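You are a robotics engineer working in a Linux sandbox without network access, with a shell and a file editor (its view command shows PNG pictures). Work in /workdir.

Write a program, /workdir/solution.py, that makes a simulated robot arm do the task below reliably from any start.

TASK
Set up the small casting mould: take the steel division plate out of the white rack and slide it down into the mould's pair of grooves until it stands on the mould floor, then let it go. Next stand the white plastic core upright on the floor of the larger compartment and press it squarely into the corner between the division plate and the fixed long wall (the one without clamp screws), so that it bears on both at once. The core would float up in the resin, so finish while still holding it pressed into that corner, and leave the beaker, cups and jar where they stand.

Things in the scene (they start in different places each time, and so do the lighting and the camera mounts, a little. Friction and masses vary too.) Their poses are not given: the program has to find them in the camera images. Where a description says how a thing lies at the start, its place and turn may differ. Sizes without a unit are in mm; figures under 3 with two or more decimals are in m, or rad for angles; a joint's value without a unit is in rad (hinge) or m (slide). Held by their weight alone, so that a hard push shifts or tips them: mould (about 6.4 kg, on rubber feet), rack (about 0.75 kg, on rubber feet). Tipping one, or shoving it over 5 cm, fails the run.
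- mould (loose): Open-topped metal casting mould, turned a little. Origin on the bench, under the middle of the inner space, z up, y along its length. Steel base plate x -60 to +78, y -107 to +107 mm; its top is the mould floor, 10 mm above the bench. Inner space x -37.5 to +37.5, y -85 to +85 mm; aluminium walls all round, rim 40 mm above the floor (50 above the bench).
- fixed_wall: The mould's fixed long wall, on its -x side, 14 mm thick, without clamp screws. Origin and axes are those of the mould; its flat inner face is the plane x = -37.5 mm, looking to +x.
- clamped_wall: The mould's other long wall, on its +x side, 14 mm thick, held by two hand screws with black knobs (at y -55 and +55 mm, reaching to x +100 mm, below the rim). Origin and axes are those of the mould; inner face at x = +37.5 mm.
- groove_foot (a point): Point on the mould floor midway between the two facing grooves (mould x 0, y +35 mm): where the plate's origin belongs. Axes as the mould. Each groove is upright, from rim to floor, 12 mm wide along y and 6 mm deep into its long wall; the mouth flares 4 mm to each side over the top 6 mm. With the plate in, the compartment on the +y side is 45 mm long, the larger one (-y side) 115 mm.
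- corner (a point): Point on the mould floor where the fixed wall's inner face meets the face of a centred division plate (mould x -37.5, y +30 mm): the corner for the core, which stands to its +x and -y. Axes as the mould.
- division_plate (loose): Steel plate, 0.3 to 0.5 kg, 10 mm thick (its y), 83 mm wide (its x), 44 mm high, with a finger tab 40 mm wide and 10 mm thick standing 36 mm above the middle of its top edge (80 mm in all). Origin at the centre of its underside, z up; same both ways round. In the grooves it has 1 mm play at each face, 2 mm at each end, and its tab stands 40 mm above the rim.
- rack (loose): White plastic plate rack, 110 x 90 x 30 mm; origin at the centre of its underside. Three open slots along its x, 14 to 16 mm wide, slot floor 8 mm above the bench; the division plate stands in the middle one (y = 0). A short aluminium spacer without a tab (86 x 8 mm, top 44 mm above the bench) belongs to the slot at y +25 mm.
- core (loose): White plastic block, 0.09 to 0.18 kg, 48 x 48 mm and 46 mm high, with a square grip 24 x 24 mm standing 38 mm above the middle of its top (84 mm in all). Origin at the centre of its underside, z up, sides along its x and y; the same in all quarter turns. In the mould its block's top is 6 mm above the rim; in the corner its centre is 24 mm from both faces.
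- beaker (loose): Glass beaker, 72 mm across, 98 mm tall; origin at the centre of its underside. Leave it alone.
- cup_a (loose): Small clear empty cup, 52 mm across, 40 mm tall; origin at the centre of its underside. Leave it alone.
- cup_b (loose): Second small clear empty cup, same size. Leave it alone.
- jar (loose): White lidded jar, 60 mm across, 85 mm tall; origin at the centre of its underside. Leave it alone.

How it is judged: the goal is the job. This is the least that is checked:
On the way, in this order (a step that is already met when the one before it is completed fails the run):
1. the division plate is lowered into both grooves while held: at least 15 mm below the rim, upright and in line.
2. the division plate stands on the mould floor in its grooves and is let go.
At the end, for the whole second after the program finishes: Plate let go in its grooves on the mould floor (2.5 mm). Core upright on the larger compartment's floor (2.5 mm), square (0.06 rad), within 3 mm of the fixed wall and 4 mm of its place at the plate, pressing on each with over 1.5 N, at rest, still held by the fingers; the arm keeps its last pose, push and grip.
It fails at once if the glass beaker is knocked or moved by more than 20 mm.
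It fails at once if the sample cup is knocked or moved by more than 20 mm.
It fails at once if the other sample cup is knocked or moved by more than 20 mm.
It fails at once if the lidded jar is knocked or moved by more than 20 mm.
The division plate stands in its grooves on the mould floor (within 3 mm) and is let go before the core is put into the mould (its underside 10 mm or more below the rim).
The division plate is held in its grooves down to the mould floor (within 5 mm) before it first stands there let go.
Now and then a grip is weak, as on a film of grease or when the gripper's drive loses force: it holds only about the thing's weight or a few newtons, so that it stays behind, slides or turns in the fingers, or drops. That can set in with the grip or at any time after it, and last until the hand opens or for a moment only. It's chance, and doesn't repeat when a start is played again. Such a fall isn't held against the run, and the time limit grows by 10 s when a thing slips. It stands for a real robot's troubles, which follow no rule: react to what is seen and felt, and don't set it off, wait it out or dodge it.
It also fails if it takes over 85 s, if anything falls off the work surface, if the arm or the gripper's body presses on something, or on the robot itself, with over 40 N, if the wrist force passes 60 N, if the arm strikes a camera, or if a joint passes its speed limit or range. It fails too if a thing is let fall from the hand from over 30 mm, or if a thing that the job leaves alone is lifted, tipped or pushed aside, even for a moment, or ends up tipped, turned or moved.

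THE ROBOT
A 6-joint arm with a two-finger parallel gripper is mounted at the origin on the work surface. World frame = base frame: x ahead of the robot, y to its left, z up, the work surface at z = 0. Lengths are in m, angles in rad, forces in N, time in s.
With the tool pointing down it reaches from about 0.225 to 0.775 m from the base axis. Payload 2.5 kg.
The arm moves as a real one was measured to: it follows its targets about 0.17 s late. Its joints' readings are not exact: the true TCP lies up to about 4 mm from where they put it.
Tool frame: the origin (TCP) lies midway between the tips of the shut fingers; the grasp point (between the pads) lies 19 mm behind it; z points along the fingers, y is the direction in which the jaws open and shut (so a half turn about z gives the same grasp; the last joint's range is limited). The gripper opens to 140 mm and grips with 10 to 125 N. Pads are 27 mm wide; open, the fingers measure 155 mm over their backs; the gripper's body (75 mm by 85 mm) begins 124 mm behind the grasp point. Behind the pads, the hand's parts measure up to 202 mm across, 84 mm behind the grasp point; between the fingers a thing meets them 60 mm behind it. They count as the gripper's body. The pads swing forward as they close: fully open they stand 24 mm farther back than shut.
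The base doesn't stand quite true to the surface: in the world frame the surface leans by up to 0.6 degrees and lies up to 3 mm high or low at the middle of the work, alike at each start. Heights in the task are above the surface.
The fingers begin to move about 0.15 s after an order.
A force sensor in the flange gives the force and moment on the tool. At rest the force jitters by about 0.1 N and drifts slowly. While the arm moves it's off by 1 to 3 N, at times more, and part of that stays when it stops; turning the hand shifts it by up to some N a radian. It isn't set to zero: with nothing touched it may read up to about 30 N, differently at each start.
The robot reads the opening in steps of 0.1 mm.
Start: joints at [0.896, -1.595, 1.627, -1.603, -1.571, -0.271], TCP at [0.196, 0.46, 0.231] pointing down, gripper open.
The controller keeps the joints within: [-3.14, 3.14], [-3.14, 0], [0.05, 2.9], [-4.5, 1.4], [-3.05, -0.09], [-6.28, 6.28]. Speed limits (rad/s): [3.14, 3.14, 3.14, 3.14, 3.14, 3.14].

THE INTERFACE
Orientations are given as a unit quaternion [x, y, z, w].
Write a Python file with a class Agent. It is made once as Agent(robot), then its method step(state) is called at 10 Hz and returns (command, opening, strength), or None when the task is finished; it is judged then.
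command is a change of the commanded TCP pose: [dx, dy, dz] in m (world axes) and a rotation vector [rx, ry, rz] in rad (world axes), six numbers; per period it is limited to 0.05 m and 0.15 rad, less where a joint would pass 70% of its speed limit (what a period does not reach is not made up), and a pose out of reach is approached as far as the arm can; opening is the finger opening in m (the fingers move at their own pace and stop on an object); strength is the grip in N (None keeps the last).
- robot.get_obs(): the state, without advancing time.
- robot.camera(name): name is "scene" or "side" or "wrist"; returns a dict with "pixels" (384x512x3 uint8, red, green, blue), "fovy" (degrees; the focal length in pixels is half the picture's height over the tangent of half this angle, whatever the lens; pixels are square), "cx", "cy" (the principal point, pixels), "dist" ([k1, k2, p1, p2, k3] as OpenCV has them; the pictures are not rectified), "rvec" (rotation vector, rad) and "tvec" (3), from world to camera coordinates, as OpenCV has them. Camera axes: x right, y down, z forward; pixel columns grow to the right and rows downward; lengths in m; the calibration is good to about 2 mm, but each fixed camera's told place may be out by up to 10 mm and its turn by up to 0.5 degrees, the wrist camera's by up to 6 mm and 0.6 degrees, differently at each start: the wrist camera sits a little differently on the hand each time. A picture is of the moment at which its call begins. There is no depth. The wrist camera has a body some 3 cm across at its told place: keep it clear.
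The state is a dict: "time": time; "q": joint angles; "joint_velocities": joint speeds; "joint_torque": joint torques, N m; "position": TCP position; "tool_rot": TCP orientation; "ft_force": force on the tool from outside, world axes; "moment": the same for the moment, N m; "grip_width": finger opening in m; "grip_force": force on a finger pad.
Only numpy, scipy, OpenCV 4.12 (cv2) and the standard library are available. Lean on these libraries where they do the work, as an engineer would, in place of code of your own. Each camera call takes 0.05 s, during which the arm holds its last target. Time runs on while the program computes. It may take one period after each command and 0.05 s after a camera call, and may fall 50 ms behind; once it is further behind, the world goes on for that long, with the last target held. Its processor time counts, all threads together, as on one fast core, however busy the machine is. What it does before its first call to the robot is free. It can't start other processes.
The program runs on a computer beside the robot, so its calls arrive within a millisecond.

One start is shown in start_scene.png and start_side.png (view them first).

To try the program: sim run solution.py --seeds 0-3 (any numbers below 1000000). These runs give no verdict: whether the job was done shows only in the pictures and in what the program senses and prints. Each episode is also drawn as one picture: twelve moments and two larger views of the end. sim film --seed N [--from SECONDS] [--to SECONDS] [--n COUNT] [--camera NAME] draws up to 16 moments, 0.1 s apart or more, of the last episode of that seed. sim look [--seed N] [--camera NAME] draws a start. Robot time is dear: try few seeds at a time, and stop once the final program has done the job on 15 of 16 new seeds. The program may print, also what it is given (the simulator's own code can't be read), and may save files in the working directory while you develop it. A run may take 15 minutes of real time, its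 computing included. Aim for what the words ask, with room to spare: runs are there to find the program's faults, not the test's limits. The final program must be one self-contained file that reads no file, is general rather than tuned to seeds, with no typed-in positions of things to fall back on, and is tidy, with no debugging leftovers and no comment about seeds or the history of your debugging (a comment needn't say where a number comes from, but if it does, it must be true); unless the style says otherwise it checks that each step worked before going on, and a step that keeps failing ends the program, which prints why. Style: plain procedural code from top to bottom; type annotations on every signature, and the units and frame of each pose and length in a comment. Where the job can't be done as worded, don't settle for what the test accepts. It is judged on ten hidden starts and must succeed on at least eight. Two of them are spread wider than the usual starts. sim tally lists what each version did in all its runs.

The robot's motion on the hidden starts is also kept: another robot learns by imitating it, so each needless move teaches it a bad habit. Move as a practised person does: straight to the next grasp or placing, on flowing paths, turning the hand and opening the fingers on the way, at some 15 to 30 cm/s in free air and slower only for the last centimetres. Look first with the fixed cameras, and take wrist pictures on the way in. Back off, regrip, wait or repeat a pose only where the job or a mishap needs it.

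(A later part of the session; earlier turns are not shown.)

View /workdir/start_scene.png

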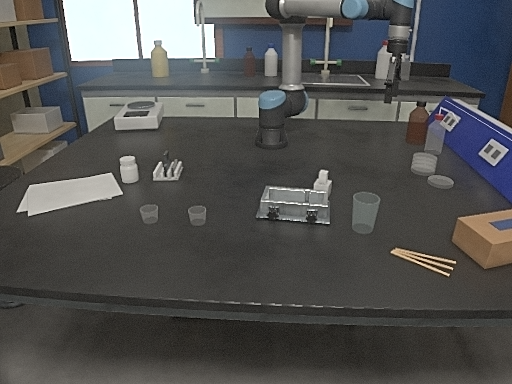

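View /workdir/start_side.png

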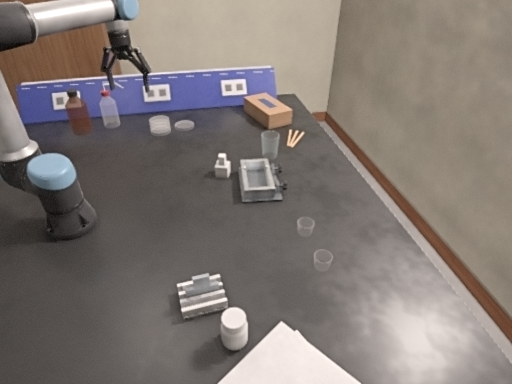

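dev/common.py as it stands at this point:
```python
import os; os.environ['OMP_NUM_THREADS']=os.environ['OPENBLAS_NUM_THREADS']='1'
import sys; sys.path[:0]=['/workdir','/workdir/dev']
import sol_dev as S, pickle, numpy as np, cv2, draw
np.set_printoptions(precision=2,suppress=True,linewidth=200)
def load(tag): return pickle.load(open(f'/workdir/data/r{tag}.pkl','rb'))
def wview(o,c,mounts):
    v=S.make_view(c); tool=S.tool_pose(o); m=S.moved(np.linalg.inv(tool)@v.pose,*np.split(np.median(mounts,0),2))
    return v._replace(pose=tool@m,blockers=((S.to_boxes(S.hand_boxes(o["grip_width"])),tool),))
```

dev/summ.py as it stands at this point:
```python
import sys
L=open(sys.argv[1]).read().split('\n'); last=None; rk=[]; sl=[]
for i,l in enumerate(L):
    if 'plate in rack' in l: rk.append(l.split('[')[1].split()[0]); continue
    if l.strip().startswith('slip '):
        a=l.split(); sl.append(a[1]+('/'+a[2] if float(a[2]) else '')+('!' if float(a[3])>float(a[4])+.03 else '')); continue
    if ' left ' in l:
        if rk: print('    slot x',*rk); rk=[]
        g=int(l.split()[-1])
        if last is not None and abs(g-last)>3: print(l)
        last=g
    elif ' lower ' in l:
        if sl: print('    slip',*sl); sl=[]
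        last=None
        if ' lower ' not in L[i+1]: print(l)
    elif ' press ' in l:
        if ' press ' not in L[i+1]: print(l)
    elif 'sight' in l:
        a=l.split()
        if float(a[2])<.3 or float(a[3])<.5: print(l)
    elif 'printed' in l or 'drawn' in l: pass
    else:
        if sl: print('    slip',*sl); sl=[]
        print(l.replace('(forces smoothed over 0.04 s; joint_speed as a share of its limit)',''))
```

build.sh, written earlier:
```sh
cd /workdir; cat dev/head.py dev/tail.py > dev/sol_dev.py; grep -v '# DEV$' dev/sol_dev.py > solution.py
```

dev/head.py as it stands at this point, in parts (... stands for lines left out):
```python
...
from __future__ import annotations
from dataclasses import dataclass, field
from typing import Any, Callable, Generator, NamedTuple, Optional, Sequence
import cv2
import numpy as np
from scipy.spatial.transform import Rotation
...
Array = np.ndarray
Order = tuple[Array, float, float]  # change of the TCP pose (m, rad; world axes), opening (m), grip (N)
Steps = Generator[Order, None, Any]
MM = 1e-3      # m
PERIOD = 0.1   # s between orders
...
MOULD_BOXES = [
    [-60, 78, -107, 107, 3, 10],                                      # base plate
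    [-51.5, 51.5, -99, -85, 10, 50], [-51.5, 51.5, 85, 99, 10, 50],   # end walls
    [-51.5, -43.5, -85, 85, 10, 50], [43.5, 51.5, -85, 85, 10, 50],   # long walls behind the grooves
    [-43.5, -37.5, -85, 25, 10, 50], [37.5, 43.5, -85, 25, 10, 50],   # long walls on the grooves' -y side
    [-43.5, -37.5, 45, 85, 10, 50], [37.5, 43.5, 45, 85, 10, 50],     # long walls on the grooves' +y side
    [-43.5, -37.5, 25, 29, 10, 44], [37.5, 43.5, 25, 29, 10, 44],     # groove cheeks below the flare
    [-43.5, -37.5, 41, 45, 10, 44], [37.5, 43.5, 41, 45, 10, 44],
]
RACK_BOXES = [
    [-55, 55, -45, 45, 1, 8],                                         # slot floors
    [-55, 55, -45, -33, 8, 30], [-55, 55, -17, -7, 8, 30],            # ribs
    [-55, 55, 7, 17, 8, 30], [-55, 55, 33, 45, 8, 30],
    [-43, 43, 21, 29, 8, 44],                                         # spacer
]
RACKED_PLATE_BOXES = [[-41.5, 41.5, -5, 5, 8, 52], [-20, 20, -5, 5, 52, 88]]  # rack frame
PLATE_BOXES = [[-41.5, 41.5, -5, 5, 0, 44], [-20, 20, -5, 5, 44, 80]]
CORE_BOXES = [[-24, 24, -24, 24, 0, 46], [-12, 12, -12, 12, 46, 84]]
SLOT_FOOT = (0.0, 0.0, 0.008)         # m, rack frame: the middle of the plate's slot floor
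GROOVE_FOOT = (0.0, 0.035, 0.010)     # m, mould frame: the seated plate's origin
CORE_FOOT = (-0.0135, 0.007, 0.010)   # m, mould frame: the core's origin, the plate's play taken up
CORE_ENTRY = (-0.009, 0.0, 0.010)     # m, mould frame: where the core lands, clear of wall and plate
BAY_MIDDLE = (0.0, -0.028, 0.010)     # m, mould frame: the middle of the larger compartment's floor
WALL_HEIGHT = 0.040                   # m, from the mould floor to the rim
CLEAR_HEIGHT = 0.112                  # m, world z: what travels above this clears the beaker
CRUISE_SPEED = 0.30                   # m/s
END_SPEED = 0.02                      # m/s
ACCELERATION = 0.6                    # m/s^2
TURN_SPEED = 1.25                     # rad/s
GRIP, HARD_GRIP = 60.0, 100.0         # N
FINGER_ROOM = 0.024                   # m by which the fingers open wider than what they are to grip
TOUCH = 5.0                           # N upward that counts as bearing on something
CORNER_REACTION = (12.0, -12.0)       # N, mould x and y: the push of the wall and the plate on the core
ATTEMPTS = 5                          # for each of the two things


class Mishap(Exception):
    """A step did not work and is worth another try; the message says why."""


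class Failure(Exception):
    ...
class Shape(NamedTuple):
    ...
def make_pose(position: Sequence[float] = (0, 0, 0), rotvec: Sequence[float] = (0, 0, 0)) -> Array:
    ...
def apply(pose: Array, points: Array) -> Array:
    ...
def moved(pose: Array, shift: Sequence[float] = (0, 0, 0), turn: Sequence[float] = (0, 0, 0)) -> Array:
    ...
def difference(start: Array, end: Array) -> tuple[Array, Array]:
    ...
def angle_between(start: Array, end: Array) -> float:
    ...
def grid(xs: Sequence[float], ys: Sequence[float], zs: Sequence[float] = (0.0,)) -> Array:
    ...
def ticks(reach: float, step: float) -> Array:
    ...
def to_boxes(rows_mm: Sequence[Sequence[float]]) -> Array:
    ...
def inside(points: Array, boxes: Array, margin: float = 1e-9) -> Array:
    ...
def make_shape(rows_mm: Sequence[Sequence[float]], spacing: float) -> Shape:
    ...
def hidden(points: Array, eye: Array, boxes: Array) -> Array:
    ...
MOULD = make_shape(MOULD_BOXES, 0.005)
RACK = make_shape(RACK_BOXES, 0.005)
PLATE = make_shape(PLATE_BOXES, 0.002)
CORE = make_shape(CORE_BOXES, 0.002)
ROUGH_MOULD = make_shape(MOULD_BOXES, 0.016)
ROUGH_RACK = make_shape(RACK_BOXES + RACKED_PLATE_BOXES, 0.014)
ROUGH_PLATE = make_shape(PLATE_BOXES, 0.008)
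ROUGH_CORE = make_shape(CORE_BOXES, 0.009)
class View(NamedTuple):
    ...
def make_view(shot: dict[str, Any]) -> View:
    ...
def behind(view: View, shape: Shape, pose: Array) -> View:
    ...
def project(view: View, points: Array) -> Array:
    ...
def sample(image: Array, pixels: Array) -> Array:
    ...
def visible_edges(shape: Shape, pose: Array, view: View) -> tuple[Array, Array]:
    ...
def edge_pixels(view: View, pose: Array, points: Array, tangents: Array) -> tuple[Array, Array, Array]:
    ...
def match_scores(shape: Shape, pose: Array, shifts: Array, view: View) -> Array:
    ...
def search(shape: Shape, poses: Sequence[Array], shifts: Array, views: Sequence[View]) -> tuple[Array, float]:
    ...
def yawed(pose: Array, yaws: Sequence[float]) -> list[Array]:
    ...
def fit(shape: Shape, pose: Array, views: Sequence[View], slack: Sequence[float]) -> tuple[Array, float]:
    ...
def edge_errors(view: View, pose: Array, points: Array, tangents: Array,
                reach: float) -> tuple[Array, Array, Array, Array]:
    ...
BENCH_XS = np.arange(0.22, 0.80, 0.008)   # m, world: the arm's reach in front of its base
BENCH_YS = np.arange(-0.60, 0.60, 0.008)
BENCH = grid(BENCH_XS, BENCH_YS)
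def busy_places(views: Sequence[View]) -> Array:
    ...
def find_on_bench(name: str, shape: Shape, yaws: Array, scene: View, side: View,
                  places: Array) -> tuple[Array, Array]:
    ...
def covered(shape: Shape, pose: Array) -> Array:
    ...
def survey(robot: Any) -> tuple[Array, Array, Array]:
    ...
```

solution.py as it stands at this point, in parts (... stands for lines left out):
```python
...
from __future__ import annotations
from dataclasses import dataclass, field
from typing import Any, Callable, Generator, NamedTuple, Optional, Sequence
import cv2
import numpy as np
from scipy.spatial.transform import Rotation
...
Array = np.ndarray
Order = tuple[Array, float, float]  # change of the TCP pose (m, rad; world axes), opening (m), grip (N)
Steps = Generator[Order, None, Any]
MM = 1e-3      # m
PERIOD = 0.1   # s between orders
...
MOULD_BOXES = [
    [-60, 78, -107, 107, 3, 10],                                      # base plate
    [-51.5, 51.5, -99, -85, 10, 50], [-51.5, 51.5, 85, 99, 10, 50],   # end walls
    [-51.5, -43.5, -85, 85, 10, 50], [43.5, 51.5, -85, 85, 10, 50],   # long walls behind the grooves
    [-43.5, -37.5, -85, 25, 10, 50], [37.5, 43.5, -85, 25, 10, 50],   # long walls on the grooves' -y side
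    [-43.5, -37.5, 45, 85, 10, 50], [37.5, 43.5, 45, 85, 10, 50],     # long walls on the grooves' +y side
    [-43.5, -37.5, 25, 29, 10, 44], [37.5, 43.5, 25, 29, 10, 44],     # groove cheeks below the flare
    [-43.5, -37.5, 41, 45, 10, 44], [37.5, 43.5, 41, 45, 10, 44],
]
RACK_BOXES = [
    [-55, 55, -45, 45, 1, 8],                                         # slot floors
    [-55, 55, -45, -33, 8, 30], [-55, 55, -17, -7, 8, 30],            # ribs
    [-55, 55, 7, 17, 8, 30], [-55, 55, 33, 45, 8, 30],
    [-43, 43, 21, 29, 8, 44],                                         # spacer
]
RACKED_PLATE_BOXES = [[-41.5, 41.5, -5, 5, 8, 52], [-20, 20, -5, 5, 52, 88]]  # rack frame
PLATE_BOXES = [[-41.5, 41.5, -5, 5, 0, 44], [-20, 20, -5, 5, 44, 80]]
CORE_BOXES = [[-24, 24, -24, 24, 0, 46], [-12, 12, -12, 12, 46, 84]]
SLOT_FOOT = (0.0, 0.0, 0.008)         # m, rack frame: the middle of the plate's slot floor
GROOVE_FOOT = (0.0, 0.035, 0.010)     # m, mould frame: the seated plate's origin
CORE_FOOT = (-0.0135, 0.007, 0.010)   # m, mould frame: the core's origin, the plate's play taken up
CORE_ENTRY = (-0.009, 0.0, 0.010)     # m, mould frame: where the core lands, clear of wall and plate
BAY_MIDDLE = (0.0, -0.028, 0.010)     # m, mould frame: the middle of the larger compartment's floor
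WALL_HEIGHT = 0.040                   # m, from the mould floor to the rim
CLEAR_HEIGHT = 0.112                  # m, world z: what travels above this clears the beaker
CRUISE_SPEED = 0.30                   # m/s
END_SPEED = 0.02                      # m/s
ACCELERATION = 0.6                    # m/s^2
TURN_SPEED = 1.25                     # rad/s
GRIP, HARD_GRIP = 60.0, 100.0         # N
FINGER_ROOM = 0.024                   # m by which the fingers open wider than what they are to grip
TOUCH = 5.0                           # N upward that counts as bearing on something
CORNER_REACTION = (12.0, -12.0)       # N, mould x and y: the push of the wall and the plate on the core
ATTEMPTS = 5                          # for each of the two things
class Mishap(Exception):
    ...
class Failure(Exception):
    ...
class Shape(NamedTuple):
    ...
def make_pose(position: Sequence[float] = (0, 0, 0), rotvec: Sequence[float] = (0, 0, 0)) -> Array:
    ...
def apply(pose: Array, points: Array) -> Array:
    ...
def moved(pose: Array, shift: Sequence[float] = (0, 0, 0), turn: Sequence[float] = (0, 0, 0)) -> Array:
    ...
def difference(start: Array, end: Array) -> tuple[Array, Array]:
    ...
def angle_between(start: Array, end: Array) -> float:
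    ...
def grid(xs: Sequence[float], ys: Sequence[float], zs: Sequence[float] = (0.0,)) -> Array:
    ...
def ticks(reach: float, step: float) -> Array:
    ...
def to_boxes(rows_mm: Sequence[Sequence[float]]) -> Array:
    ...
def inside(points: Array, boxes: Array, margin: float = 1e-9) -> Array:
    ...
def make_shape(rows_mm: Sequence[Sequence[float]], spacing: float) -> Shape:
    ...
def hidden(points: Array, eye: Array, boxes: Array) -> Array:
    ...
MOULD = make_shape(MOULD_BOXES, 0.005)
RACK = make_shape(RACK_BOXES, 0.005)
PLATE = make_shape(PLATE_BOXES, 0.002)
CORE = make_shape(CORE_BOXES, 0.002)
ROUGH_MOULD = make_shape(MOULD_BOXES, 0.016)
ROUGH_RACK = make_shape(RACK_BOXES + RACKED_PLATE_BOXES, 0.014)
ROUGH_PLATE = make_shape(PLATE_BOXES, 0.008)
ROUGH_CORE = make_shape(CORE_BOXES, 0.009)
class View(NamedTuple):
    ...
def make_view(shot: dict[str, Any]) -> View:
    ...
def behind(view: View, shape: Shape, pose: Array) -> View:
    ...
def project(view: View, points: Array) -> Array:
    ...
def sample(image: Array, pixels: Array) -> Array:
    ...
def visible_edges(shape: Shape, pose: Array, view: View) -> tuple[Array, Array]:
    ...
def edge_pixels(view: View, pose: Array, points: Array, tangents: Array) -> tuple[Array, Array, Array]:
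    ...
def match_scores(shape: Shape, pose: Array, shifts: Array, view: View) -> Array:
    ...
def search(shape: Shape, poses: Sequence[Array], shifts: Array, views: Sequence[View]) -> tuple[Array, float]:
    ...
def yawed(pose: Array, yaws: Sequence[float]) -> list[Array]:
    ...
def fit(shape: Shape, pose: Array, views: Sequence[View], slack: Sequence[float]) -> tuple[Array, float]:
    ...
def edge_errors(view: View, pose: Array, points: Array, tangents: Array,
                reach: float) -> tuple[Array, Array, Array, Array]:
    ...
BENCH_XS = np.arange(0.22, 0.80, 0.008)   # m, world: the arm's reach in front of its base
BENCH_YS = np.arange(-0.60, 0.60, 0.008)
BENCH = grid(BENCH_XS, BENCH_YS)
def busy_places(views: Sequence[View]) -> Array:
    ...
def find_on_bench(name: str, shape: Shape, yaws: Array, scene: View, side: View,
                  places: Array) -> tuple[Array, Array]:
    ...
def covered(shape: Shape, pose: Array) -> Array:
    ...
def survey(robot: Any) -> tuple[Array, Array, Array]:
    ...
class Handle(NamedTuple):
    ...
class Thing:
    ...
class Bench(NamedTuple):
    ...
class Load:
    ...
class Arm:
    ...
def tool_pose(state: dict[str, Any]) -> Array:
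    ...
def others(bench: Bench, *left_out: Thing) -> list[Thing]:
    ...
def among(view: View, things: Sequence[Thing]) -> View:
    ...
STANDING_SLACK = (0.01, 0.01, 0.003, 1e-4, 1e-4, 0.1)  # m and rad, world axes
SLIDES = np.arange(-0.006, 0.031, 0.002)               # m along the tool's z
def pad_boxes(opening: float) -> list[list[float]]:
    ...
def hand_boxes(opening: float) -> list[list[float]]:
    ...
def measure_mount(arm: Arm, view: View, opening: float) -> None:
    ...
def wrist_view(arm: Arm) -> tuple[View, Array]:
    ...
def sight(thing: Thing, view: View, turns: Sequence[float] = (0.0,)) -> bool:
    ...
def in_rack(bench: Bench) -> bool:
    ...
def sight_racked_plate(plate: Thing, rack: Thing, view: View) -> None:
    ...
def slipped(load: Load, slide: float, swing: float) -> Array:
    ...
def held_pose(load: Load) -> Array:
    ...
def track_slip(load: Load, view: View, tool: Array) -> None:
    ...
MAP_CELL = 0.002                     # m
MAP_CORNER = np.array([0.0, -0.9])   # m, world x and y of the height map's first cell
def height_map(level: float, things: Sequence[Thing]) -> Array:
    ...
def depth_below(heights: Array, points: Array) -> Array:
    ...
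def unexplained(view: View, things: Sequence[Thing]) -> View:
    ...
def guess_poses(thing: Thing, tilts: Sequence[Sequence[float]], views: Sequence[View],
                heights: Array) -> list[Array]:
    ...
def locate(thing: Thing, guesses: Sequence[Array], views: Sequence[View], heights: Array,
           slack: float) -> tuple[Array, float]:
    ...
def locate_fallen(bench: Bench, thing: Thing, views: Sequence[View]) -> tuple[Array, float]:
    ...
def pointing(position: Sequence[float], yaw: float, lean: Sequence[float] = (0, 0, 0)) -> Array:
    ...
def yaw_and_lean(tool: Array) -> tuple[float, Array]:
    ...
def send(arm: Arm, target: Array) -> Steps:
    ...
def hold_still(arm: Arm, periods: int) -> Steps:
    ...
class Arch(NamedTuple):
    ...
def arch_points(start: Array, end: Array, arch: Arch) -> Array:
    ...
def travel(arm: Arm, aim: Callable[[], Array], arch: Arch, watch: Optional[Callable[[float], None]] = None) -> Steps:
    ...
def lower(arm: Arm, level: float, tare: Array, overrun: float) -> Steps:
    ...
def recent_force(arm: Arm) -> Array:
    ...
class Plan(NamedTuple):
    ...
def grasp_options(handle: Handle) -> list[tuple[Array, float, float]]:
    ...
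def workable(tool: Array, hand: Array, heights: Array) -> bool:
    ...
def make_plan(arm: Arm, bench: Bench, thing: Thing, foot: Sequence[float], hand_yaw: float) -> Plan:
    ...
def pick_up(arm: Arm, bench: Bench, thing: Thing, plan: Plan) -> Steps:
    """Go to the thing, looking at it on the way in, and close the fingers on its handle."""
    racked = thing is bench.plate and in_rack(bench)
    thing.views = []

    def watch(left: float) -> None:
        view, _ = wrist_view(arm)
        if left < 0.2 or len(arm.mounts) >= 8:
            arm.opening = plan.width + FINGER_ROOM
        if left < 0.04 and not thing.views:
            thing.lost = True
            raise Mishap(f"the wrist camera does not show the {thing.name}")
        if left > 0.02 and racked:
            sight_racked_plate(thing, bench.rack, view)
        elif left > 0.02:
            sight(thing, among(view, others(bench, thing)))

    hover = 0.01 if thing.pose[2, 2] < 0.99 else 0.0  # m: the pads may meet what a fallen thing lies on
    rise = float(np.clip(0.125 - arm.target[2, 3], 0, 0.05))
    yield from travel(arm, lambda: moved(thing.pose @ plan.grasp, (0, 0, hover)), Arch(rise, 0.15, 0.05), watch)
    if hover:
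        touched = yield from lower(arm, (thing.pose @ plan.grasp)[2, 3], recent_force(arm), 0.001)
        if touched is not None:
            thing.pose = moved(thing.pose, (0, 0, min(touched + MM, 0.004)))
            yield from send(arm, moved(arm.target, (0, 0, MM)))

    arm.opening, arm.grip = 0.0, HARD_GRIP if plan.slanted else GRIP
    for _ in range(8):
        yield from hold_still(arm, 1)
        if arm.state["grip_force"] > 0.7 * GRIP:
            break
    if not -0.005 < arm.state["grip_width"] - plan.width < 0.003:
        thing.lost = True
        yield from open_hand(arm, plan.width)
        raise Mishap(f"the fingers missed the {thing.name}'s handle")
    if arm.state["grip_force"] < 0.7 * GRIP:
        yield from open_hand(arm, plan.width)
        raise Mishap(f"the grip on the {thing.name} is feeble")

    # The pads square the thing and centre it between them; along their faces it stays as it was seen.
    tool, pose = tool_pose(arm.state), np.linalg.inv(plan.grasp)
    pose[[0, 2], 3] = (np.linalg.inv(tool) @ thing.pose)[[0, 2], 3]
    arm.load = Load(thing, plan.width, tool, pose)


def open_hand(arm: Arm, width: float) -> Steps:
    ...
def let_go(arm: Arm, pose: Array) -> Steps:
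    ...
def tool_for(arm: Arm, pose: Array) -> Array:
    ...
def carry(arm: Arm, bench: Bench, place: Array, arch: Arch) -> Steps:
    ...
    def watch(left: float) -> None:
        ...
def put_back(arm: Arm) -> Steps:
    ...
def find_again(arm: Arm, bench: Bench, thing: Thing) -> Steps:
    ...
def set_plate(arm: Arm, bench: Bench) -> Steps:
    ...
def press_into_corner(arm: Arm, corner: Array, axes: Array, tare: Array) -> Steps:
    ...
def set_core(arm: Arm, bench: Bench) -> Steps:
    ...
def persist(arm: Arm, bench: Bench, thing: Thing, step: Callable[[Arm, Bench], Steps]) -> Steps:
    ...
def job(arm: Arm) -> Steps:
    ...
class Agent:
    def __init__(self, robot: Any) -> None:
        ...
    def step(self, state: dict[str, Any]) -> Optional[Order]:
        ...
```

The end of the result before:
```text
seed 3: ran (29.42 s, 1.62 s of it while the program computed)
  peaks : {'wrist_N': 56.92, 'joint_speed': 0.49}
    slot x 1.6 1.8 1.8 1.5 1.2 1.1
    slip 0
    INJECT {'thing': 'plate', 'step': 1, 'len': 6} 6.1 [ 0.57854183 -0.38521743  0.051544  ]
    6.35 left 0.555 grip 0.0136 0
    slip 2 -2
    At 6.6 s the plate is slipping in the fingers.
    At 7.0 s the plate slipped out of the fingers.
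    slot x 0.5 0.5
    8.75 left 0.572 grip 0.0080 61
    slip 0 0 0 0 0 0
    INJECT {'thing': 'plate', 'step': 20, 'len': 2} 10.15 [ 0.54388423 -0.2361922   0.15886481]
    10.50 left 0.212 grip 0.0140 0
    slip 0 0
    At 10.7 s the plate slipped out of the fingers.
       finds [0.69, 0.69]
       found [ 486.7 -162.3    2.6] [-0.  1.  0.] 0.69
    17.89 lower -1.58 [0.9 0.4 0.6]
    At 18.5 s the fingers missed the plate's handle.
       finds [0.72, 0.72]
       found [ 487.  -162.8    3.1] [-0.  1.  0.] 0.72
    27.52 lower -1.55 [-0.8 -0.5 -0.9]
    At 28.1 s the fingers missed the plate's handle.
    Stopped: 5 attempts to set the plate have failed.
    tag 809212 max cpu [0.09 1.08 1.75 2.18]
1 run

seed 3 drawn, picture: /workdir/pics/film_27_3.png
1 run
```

```bash
cd /workdir; cat > dev/lg.py <<'E'
from common import *
log,pics,mounts=load(sys.argv[1])
for l in log:
    if float(sys.argv[2])<l[0]['time']<float(sys.argv[3]): print(round(l[0]['time'],2),l[0]['position']*1e3,l[2][:3,3]*1e3,round(l[0]['grip_width']*1e3,1),round(l[0]['grip_force'],1),l[0]['ft_force'].round(1),l[0]['q'])
E
python3 dev/lg.py 809212 17.3 19.2; sim film --seed 3 --from 17.6 --to 18.6 --n 6 --camera wrist
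```

View /workdir/pics/film_27_3.png

```text
17.39 [ 457.56 -212.1    12.32] [ 457.56 -212.1     9.84] 64.0 0.0 [2.3 0.1 1.6] [-1.16 -1.25  1.99 -1.8  -0.94 -2.33]
17.49 [ 457.56 -212.1    11.31] [ 457.56 -212.1     8.94] 64.0 0.0 [2.6 0.2 1.2] [-1.16 -1.25  1.99 -1.8  -0.94 -2.33]
17.59 [ 457.56 -212.1    10.37] [ 457.56 -212.1     8.04] 64.0 0.0 [3.  0.  1.1] [-1.16 -1.25  1.99 -1.8  -0.94 -2.33]
17.69 [ 457.56 -212.1     9.46] [ 457.56 -212.1     7.14] 64.0 0.0 [ 2.7 -0.4  1.6] [-1.16 -1.25  1.99 -1.8  -0.94 -2.33]
17.79 [ 457.57 -212.1     8.55] [ 457.56 -212.1     6.24] 64.0 0.0 [2.9 0.3 1.4] [-1.16 -1.25  1.99 -1.81 -0.94 -2.33]
17.89 [ 457.57 -212.11    7.65] [ 457.56 -212.1     6.24] 64.0 0.0 [ 2.9 -0.2  1.4] [-1.16 -1.24  1.99 -1.81 -0.94 -2.33]
17.99 [ 457.56 -212.1     6.84] [ 457.56 -212.1     6.24] 64.0 0.5 [2.8 0.  2.1] [-1.16 -1.24  1.99 -1.81 -0.94 -2.33]
18.09 [ 457.48 -211.94    6.76] [ 457.56 -212.1     6.24] 54.6 14.8 [-9.   0.1 31.4] [-1.16 -1.24  1.99 -1.81 -0.94 -2.33]
18.19 [ 458.14 -212.48    7.97] [ 457.56 -212.1     6.24] 34.0 95.2 [-13.6  -2.1  46.6] [-1.16 -1.24  1.99 -1.81 -0.94 -2.33]
18.29 [ 458.12 -212.48    8.01] [ 457.56 -212.1     6.24] 34.0 94.6 [-11.9  -1.3  44.4] [-1.16 -1.24  1.99 -1.81 -0.94 -2.33]
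18.39 [ 458.25 -212.11    7.67] [ 457.56 -212.1     6.24] 43.8 7.0 [10.  -1.2 14.6] [-1.16 -1.24  1.99 -1.81 -0.94 -2.33]
18.49 [ 458.01 -212.43    6.72] [ 457.56 -212.1    12.24] 63.6 1.2 [ 5.3 -2.3  3.1] [-1.16 -1.24  1.99 -1.81 -0.94 -2.33]
18.59 [ 457.83 -212.28    7.  ] [ 457.56 -212.1    24.24] 64.0 0.2 [ 3.6 -1.1  0.9] [-1.16 -1.24  1.99 -1.81 -0.94 -2.33]
18.69 [ 457.49 -211.99   10.56] [ 457.56 -212.1    40.55] 64.0 0.0 [ 2.1  0.2 -0.8] [-1.16 -1.25  1.99 -1.8  -0.94 -2.33]
18.79 [ 457.51 -212.03   19.33] [ 457.56 -212.1    52.49] 64.0 0.0 [ 3.2  0.2 -0.4] [-1.16 -1.26  1.98 -1.78 -0.94 -2.33]
18.89 [ 457.61 -212.22   32.2 ] [ 457.56 -212.1    62.34] 64.0 0.0 [ 2.9 -0.6  0.5] [-1.16 -1.28  1.97 -1.74 -0.94 -2.33]
18.99 [ 457.67 -212.33   44.94] [ 457.53 -212.09   71.62] 64.0 0.0 [ 2.8 -0.2  0.3] [-1.16 -1.3   1.95 -1.71 -0.94 -2.33]
19.09 [ 457.65 -212.31   56.01] [ 457.47 -212.06   80.91] 64.0 0.0 [ 2.5 -0.5 -0. ] [-1.16 -1.32  1.94 -1.68 -0.94 -2.33]
19.19 [ 457.59 -212.27   65.93] [ 457.31 -211.99   90.19] 64.0 0.0 [ 2.1 -0.8  0.1] [-1.16 -1.34  1.93 -1.66 -0.94 -2.32]
picture: /workdir/pics/part_1_3.png
```

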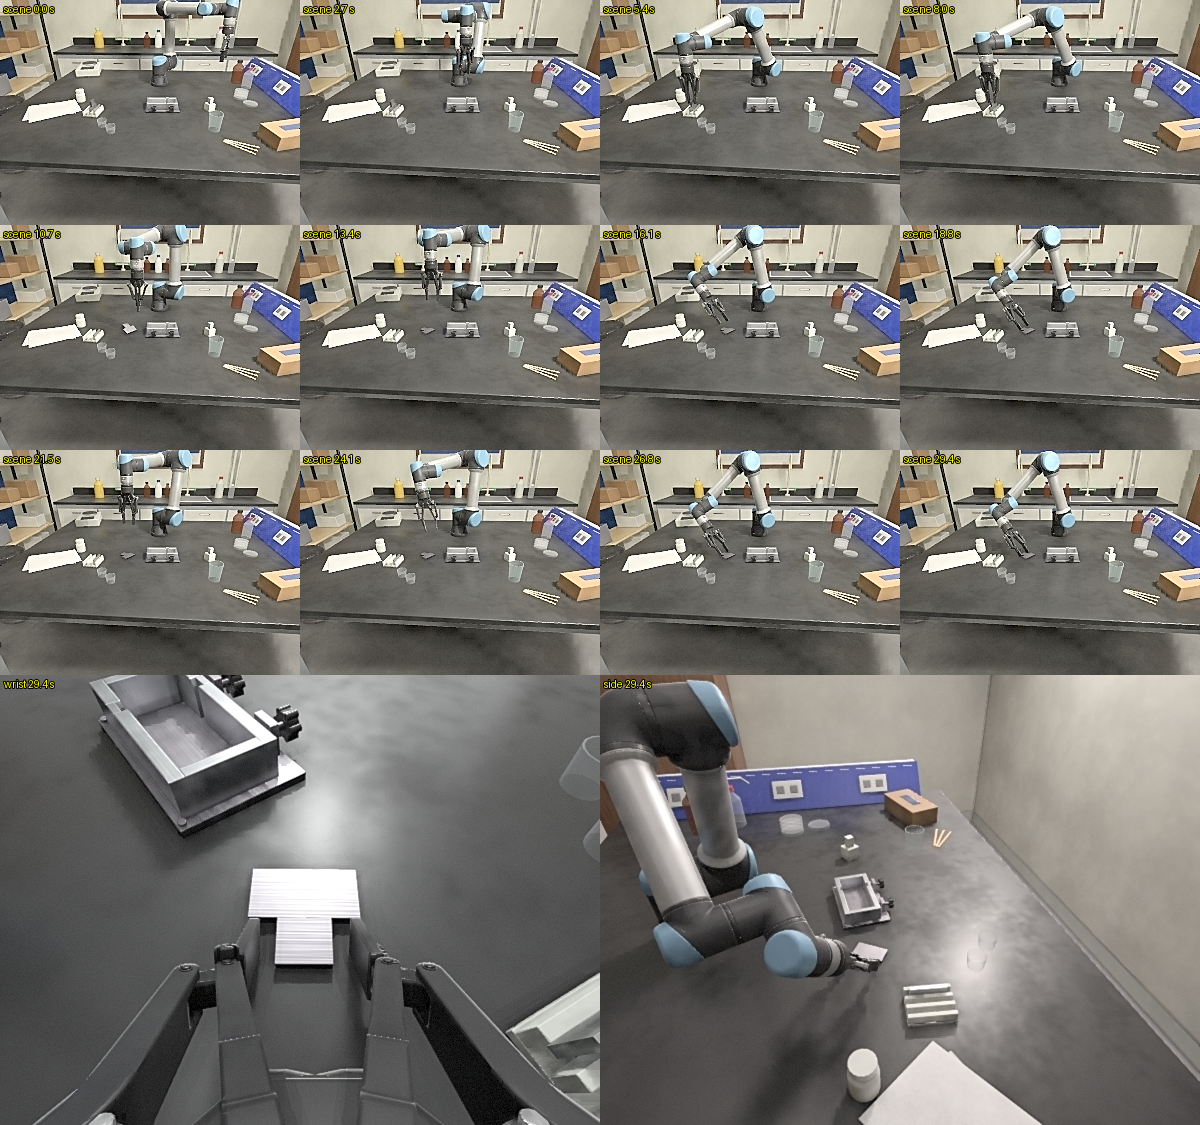

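```bash
cd /workdir; python3 - <<'E'
s=open('dev/tail.py').read()
a=s.index("    if hover:\n"); b=s.index("    arm.opening, arm.grip = 0.0")
s=s[:a]+'''    if hover:
        level = (thing.pose @ plan.grasp)[2, 3]
        touched = yield from lower(arm, level, recent_force(arm), 0.006)
        if touched is not None:  # back off by as much as the pads swing forward in closing
            thing.pose = moved(thing.pose, (0, 0, touched + 0.0035))
        yield from send(arm, thing.pose @ plan.grasp)
        yield from hold_still(arm, 1)

'''+s[b:]
s=s.replace("if not -0.005 < arm","if not -0.008 < arm")
s=s.replace('''    if not -0.008 < arm.state["grip_width"] - plan.width < 0.003:''','''    if not 0.6 * plan.width < arm.state["grip_width"] < plan.width + 0.003:''')
open('dev/tail.py','w').write(s)
h=open('dev/head.py').read().replace("ATTEMPTS = 5","ATTEMPTS = 6"); open('dev/head.py','w').write(h)
E
sh dev/build.sh
echo '[{"thing":"plate","step":11,"len":2},{"thing":"core","step":11,"len":2}]' > dev/inject.json
sim run dev/rec.py --seeds 3-4 > /tmp/o.txt; python3 dev/summ.py /tmp/o.txt; tail -3 /tmp/o.txt
```

```text
seed 3: stopped at 51.67 s: the program stopped with an error, or used up its computing time (51.67 s, 3.97 s of it while the program computed)
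  peaks : {'wrist_N': 23.78, 'joint_speed': 0.48}
    slot x 1.6 1.8 1.8 1.2 1.2 1.
    slip 0 0 0 0 0 0
    INJECT {'thing': 'plate', 'step': 11, 'len': 2} 7.4 [ 0.55223433 -0.27194157  0.15856845]
    7.65 left 0.273 grip 0.0136 0
    slip 4
    At 7.9 s the plate slipped out of the fingers.
       finds [0.75, 0.75]
       found [ 532.1 -173.3    2.2] [0. 1. 0.] 0.75
    15.16 lower -3.70 [-6.   5.6 12.7]
    slip -2 0 0 0 0 0 2 2 2 0 0 2 2 2
    21.86 lower 2.92 [-0.7 -1.5  9.5]
    The plate stands in its grooves (22.3 s).
    slip 4 4 4 4 4 4
    INJECT {'thing': 'core', 'step': 11, 'len': 2} 26.7083 [0.47965427 0.25020999 0.18618419]
    26.96 left 0.203 grip 0.0276 0
    slip 4 4
    At 27.4 s the core slipped out of the fingers.
       finds [0.33, 0.63, 0.63]
       found [489.  247.7  22.4] [-0.04  1.    0.02] 0.63
    38.87 lower -6.08 [-0.7 -0.4  0. ]
seed 3 drawn, picture: /workdir/pics/film_29_3.png
seed 4 drawn, picture: /workdir/pics/film_29_4.png
2 run
Traceback (most recent call last):
  File "/workdir/dev/summ.py", line 20, in <module>
    if float(a[2])<.3 or float(a[3])<.5: print(l)
                         ~~~~~^^^^^^
ValueError: could not convert string to float: '0.62Traceback'
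```

```bash
cd /workdir; grep -n -A14 Traceback /tmp/o.txt | cut -c1-220; grep -n "^seed" /tmp/o.txt; awk '/^seed 4: /{f=1} f' /tmp/o.txt > /tmp/o4.txt; python3 dev/summ.py /tmp/o4.txt
```

View /workdir/pics/film_29_3.png

```text
222:       sight mould 0.48 0.62Traceback (most recent call last):
223-      File "/workdir/dev/rec.py", line 34, in step
224-        pickle.dump((s.log,s.r.pics,arm.mounts),open(f'/workdir/data/r{tag}.pkl','wb'))
225-        ~~~~~~~~~~~^^^^^^^^^^^^^^^^^^^^^^^^^^^^^^^^^^^^^^^^^^^^^^^^^^^^^^^^^^^^^^^^^^^^
226-    OSError: [Errno 27] File too large
227-     [471.4  40.1  -0.9] 0.057
228-    42.87 left 0.008 grip 0.0186 99
229-       slip 6 0.00 0.44 0.44
230-       sight mould 0.47 0.64 [471.4  39.6  -0.7] 0.057
231-    43.12 left 0.002 grip 0.0186 99
232-       slip 6 0.00 0.46 0.46
233-    43.27 lower 17.73 [0.2 0.1 0.8]
234-    43.37 lower 15.97 [-0.4  0.1 -0.2]
235-    43.47 lower 14.18 [-0.2 -0.1  0.3]
236-    43.57 lower 12.38 [ 0.3  0.5 -0.1]
1:seed 3: stopped at 51.67 s: the program stopped with an error, or used up its computing time (51.67 s, 3.97 s of it while the program computed)
293:seed 4: ran (14.17 s, 3.27 s of it while the program computed)
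338:seed 3 drawn, picture: /workdir/pics/film_29_3.png
339:seed 4 drawn, picture: /workdir/pics/film_29_4.png
seed 4: ran (14.17 s, 3.27 s of it while the program computed)
  peaks : {'wrist_N': 6.13, 'joint_speed': 0.25}
    slot x -4.9 5.4 5.8 5. 4.8 4.6 4.6
    slip 0 0 0 0 0 0
    INJECT {'thing': 'plate', 'step': 11, 'len': 2} 7.1917 [ 0.53679329 -0.24036267  0.15837895]
    7.44 left 0.129 grip 0.0136 0
    slip 0
    At 7.7 s the plate slipped out of the fingers.
       finds [0.15, 0.12, 0.32]
       found [518.4 -82.1  38.1] [ 0.47  0.86 -0.21] 0.32
    Stopped: the plate lies where the hand cannot take it.
    tag 483290 max cpu [0.1  0.12 1.03 4.88]
2 run
```

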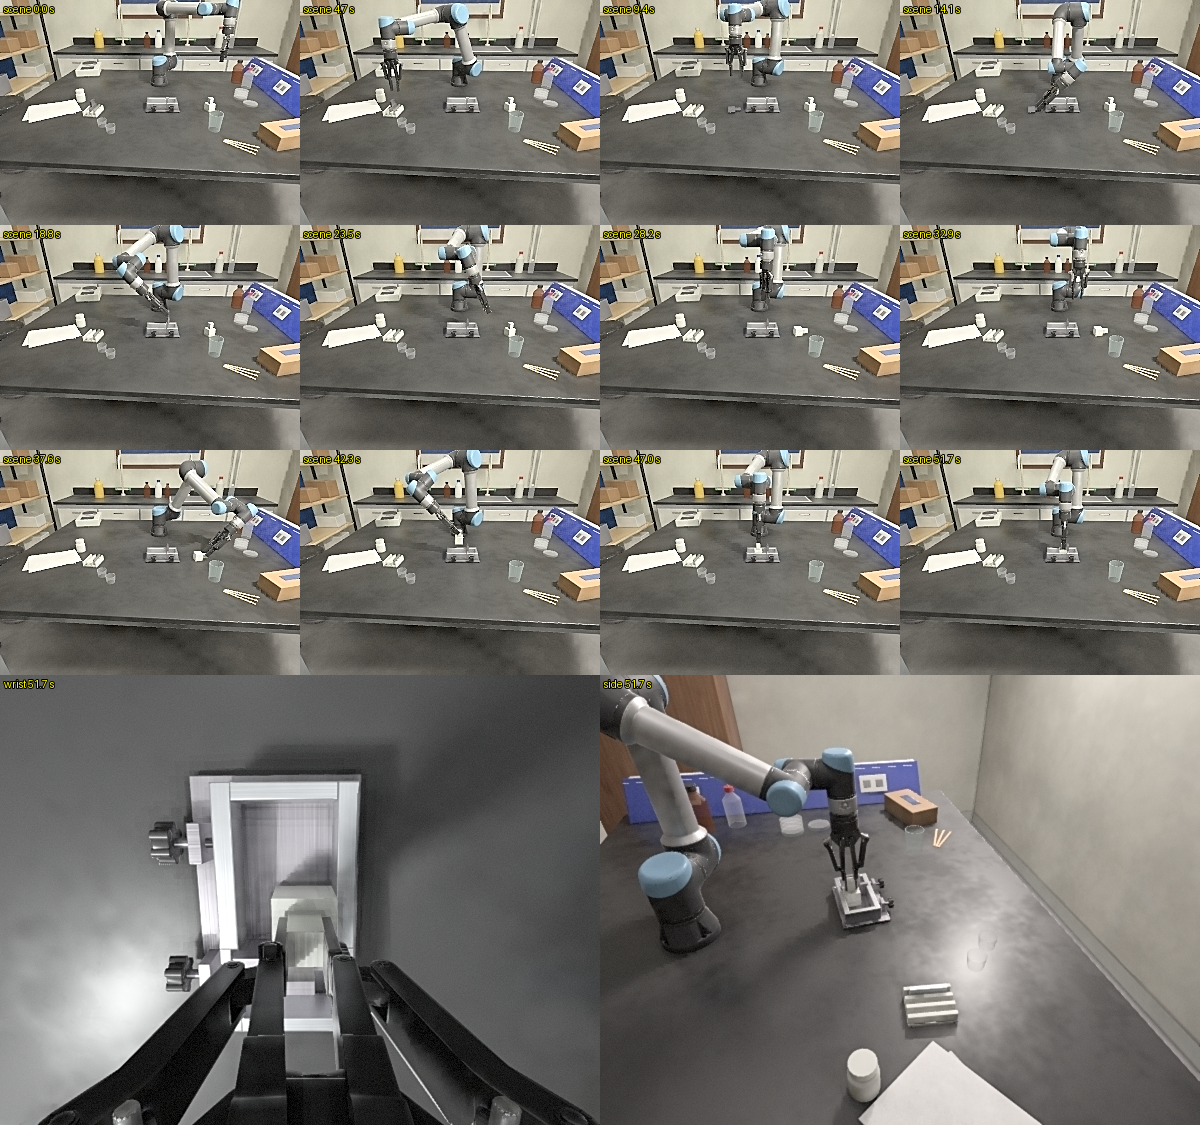

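```bash
cd /workdir; ls -la data | grep -E " (f|r)"; cat > dev/t_fall.py <<'E'
from common import *
from sol_dev import *
import glob,time
ims=[]
for f in sys.argv[1:]:
    poses,name,views=pickle.load(open(f,'rb')); views=[View(*v) for v in views]
    b=Bench(Thing("mould", MOULD, ROUGH_MOULD, poses['mould']),Thing("rack", RACK, ROUGH_RACK, poses['rack']),Thing("plate", PLATE, ROUGH_PLATE, poses['plate'], Handle(0.047, 0.040, 0.010, 2)),Thing("core", CORE, ROUGH_CORE, poses['core'], Handle(0.052, 0.024, 0.024, 4)))
    th=getattr(b,name); t=time.time(); p,sc=locate_fallen(b,th,views); print(f,name,p[:3,3]*1e3,p[2,:3],round(sc,2),round(time.time()-t,1))
    for v in views: ims.append(draw.overlay(S,among(v,others(b,th)),[(th.shape,p)],k=3,pad=80))
cv2.imwrite('/tmp/a.png',draw.grid(ims,4))
E
python3 dev/t_fall.py data/f483290* data/f809212_[23]*
```

View /tmp/a.png

View /workdir/pics/film_29_4.png

```text
-rw-r--r-- 1 agent agent  4720928 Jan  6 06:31 f483290_98.pkl
-rw-r--r-- 1 agent agent  4720928 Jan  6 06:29 f809212_127.pkl
-rw-r--r-- 1 agent agent  4720928 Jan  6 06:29 f809212_222.pkl
-rw-r--r-- 1 agent agent  4720928 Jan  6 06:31 f809212_305.pkl
-rw-r--r-- 1 agent agent  4720928 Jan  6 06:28 f809212_98.pkl
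-rw-r--r-- 1 agent agent  4720928 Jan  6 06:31 f809212_99.pkl
-rw-r--r-- 1 agent agent 40333647 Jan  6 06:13 r429334.pkl
-rw-r--r-- 1 agent agent 18977193 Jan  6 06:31 r483290.pkl
-rw-r--r-- 1 agent agent 36776301 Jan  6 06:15 r540320.pkl
-rw-r--r-- 1 agent agent 45681612 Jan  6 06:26 r591123.pkl
-rw-r--r-- 1 agent agent 18484613 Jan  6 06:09 r642292.pkl
-rw-r--r-- 1 agent agent 37383604 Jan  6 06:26 r669201.pkl
-rw-r--r-- 1 agent agent 35607943 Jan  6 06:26 r801955.pkl
-rw-r--r-- 1 agent agent 67108864 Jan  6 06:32 r809212.pkl
-rw-r--r-- 1 agent agent 35007057 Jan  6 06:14 r834629.pkl
-rw-r--r-- 1 agent agent 37369909 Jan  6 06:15 r834763.pkl
   finds [0.15, 0.12, 0.32]
data/f483290_98.pkl plate [518.38 -82.15  38.11] [ 0.47  0.86 -0.21] 0.32 4.9
   finds [0.72, 0.72]
data/f809212_222.pkl plate [ 487.02 -162.8     3.12] [-0.  1.  0.] 0.72 1.5
   finds [0.33, 0.63, 0.63]
data/f809212_305.pkl core [488.97 247.67  22.41] [-0.04  1.    0.02] 0.63 4.2
```

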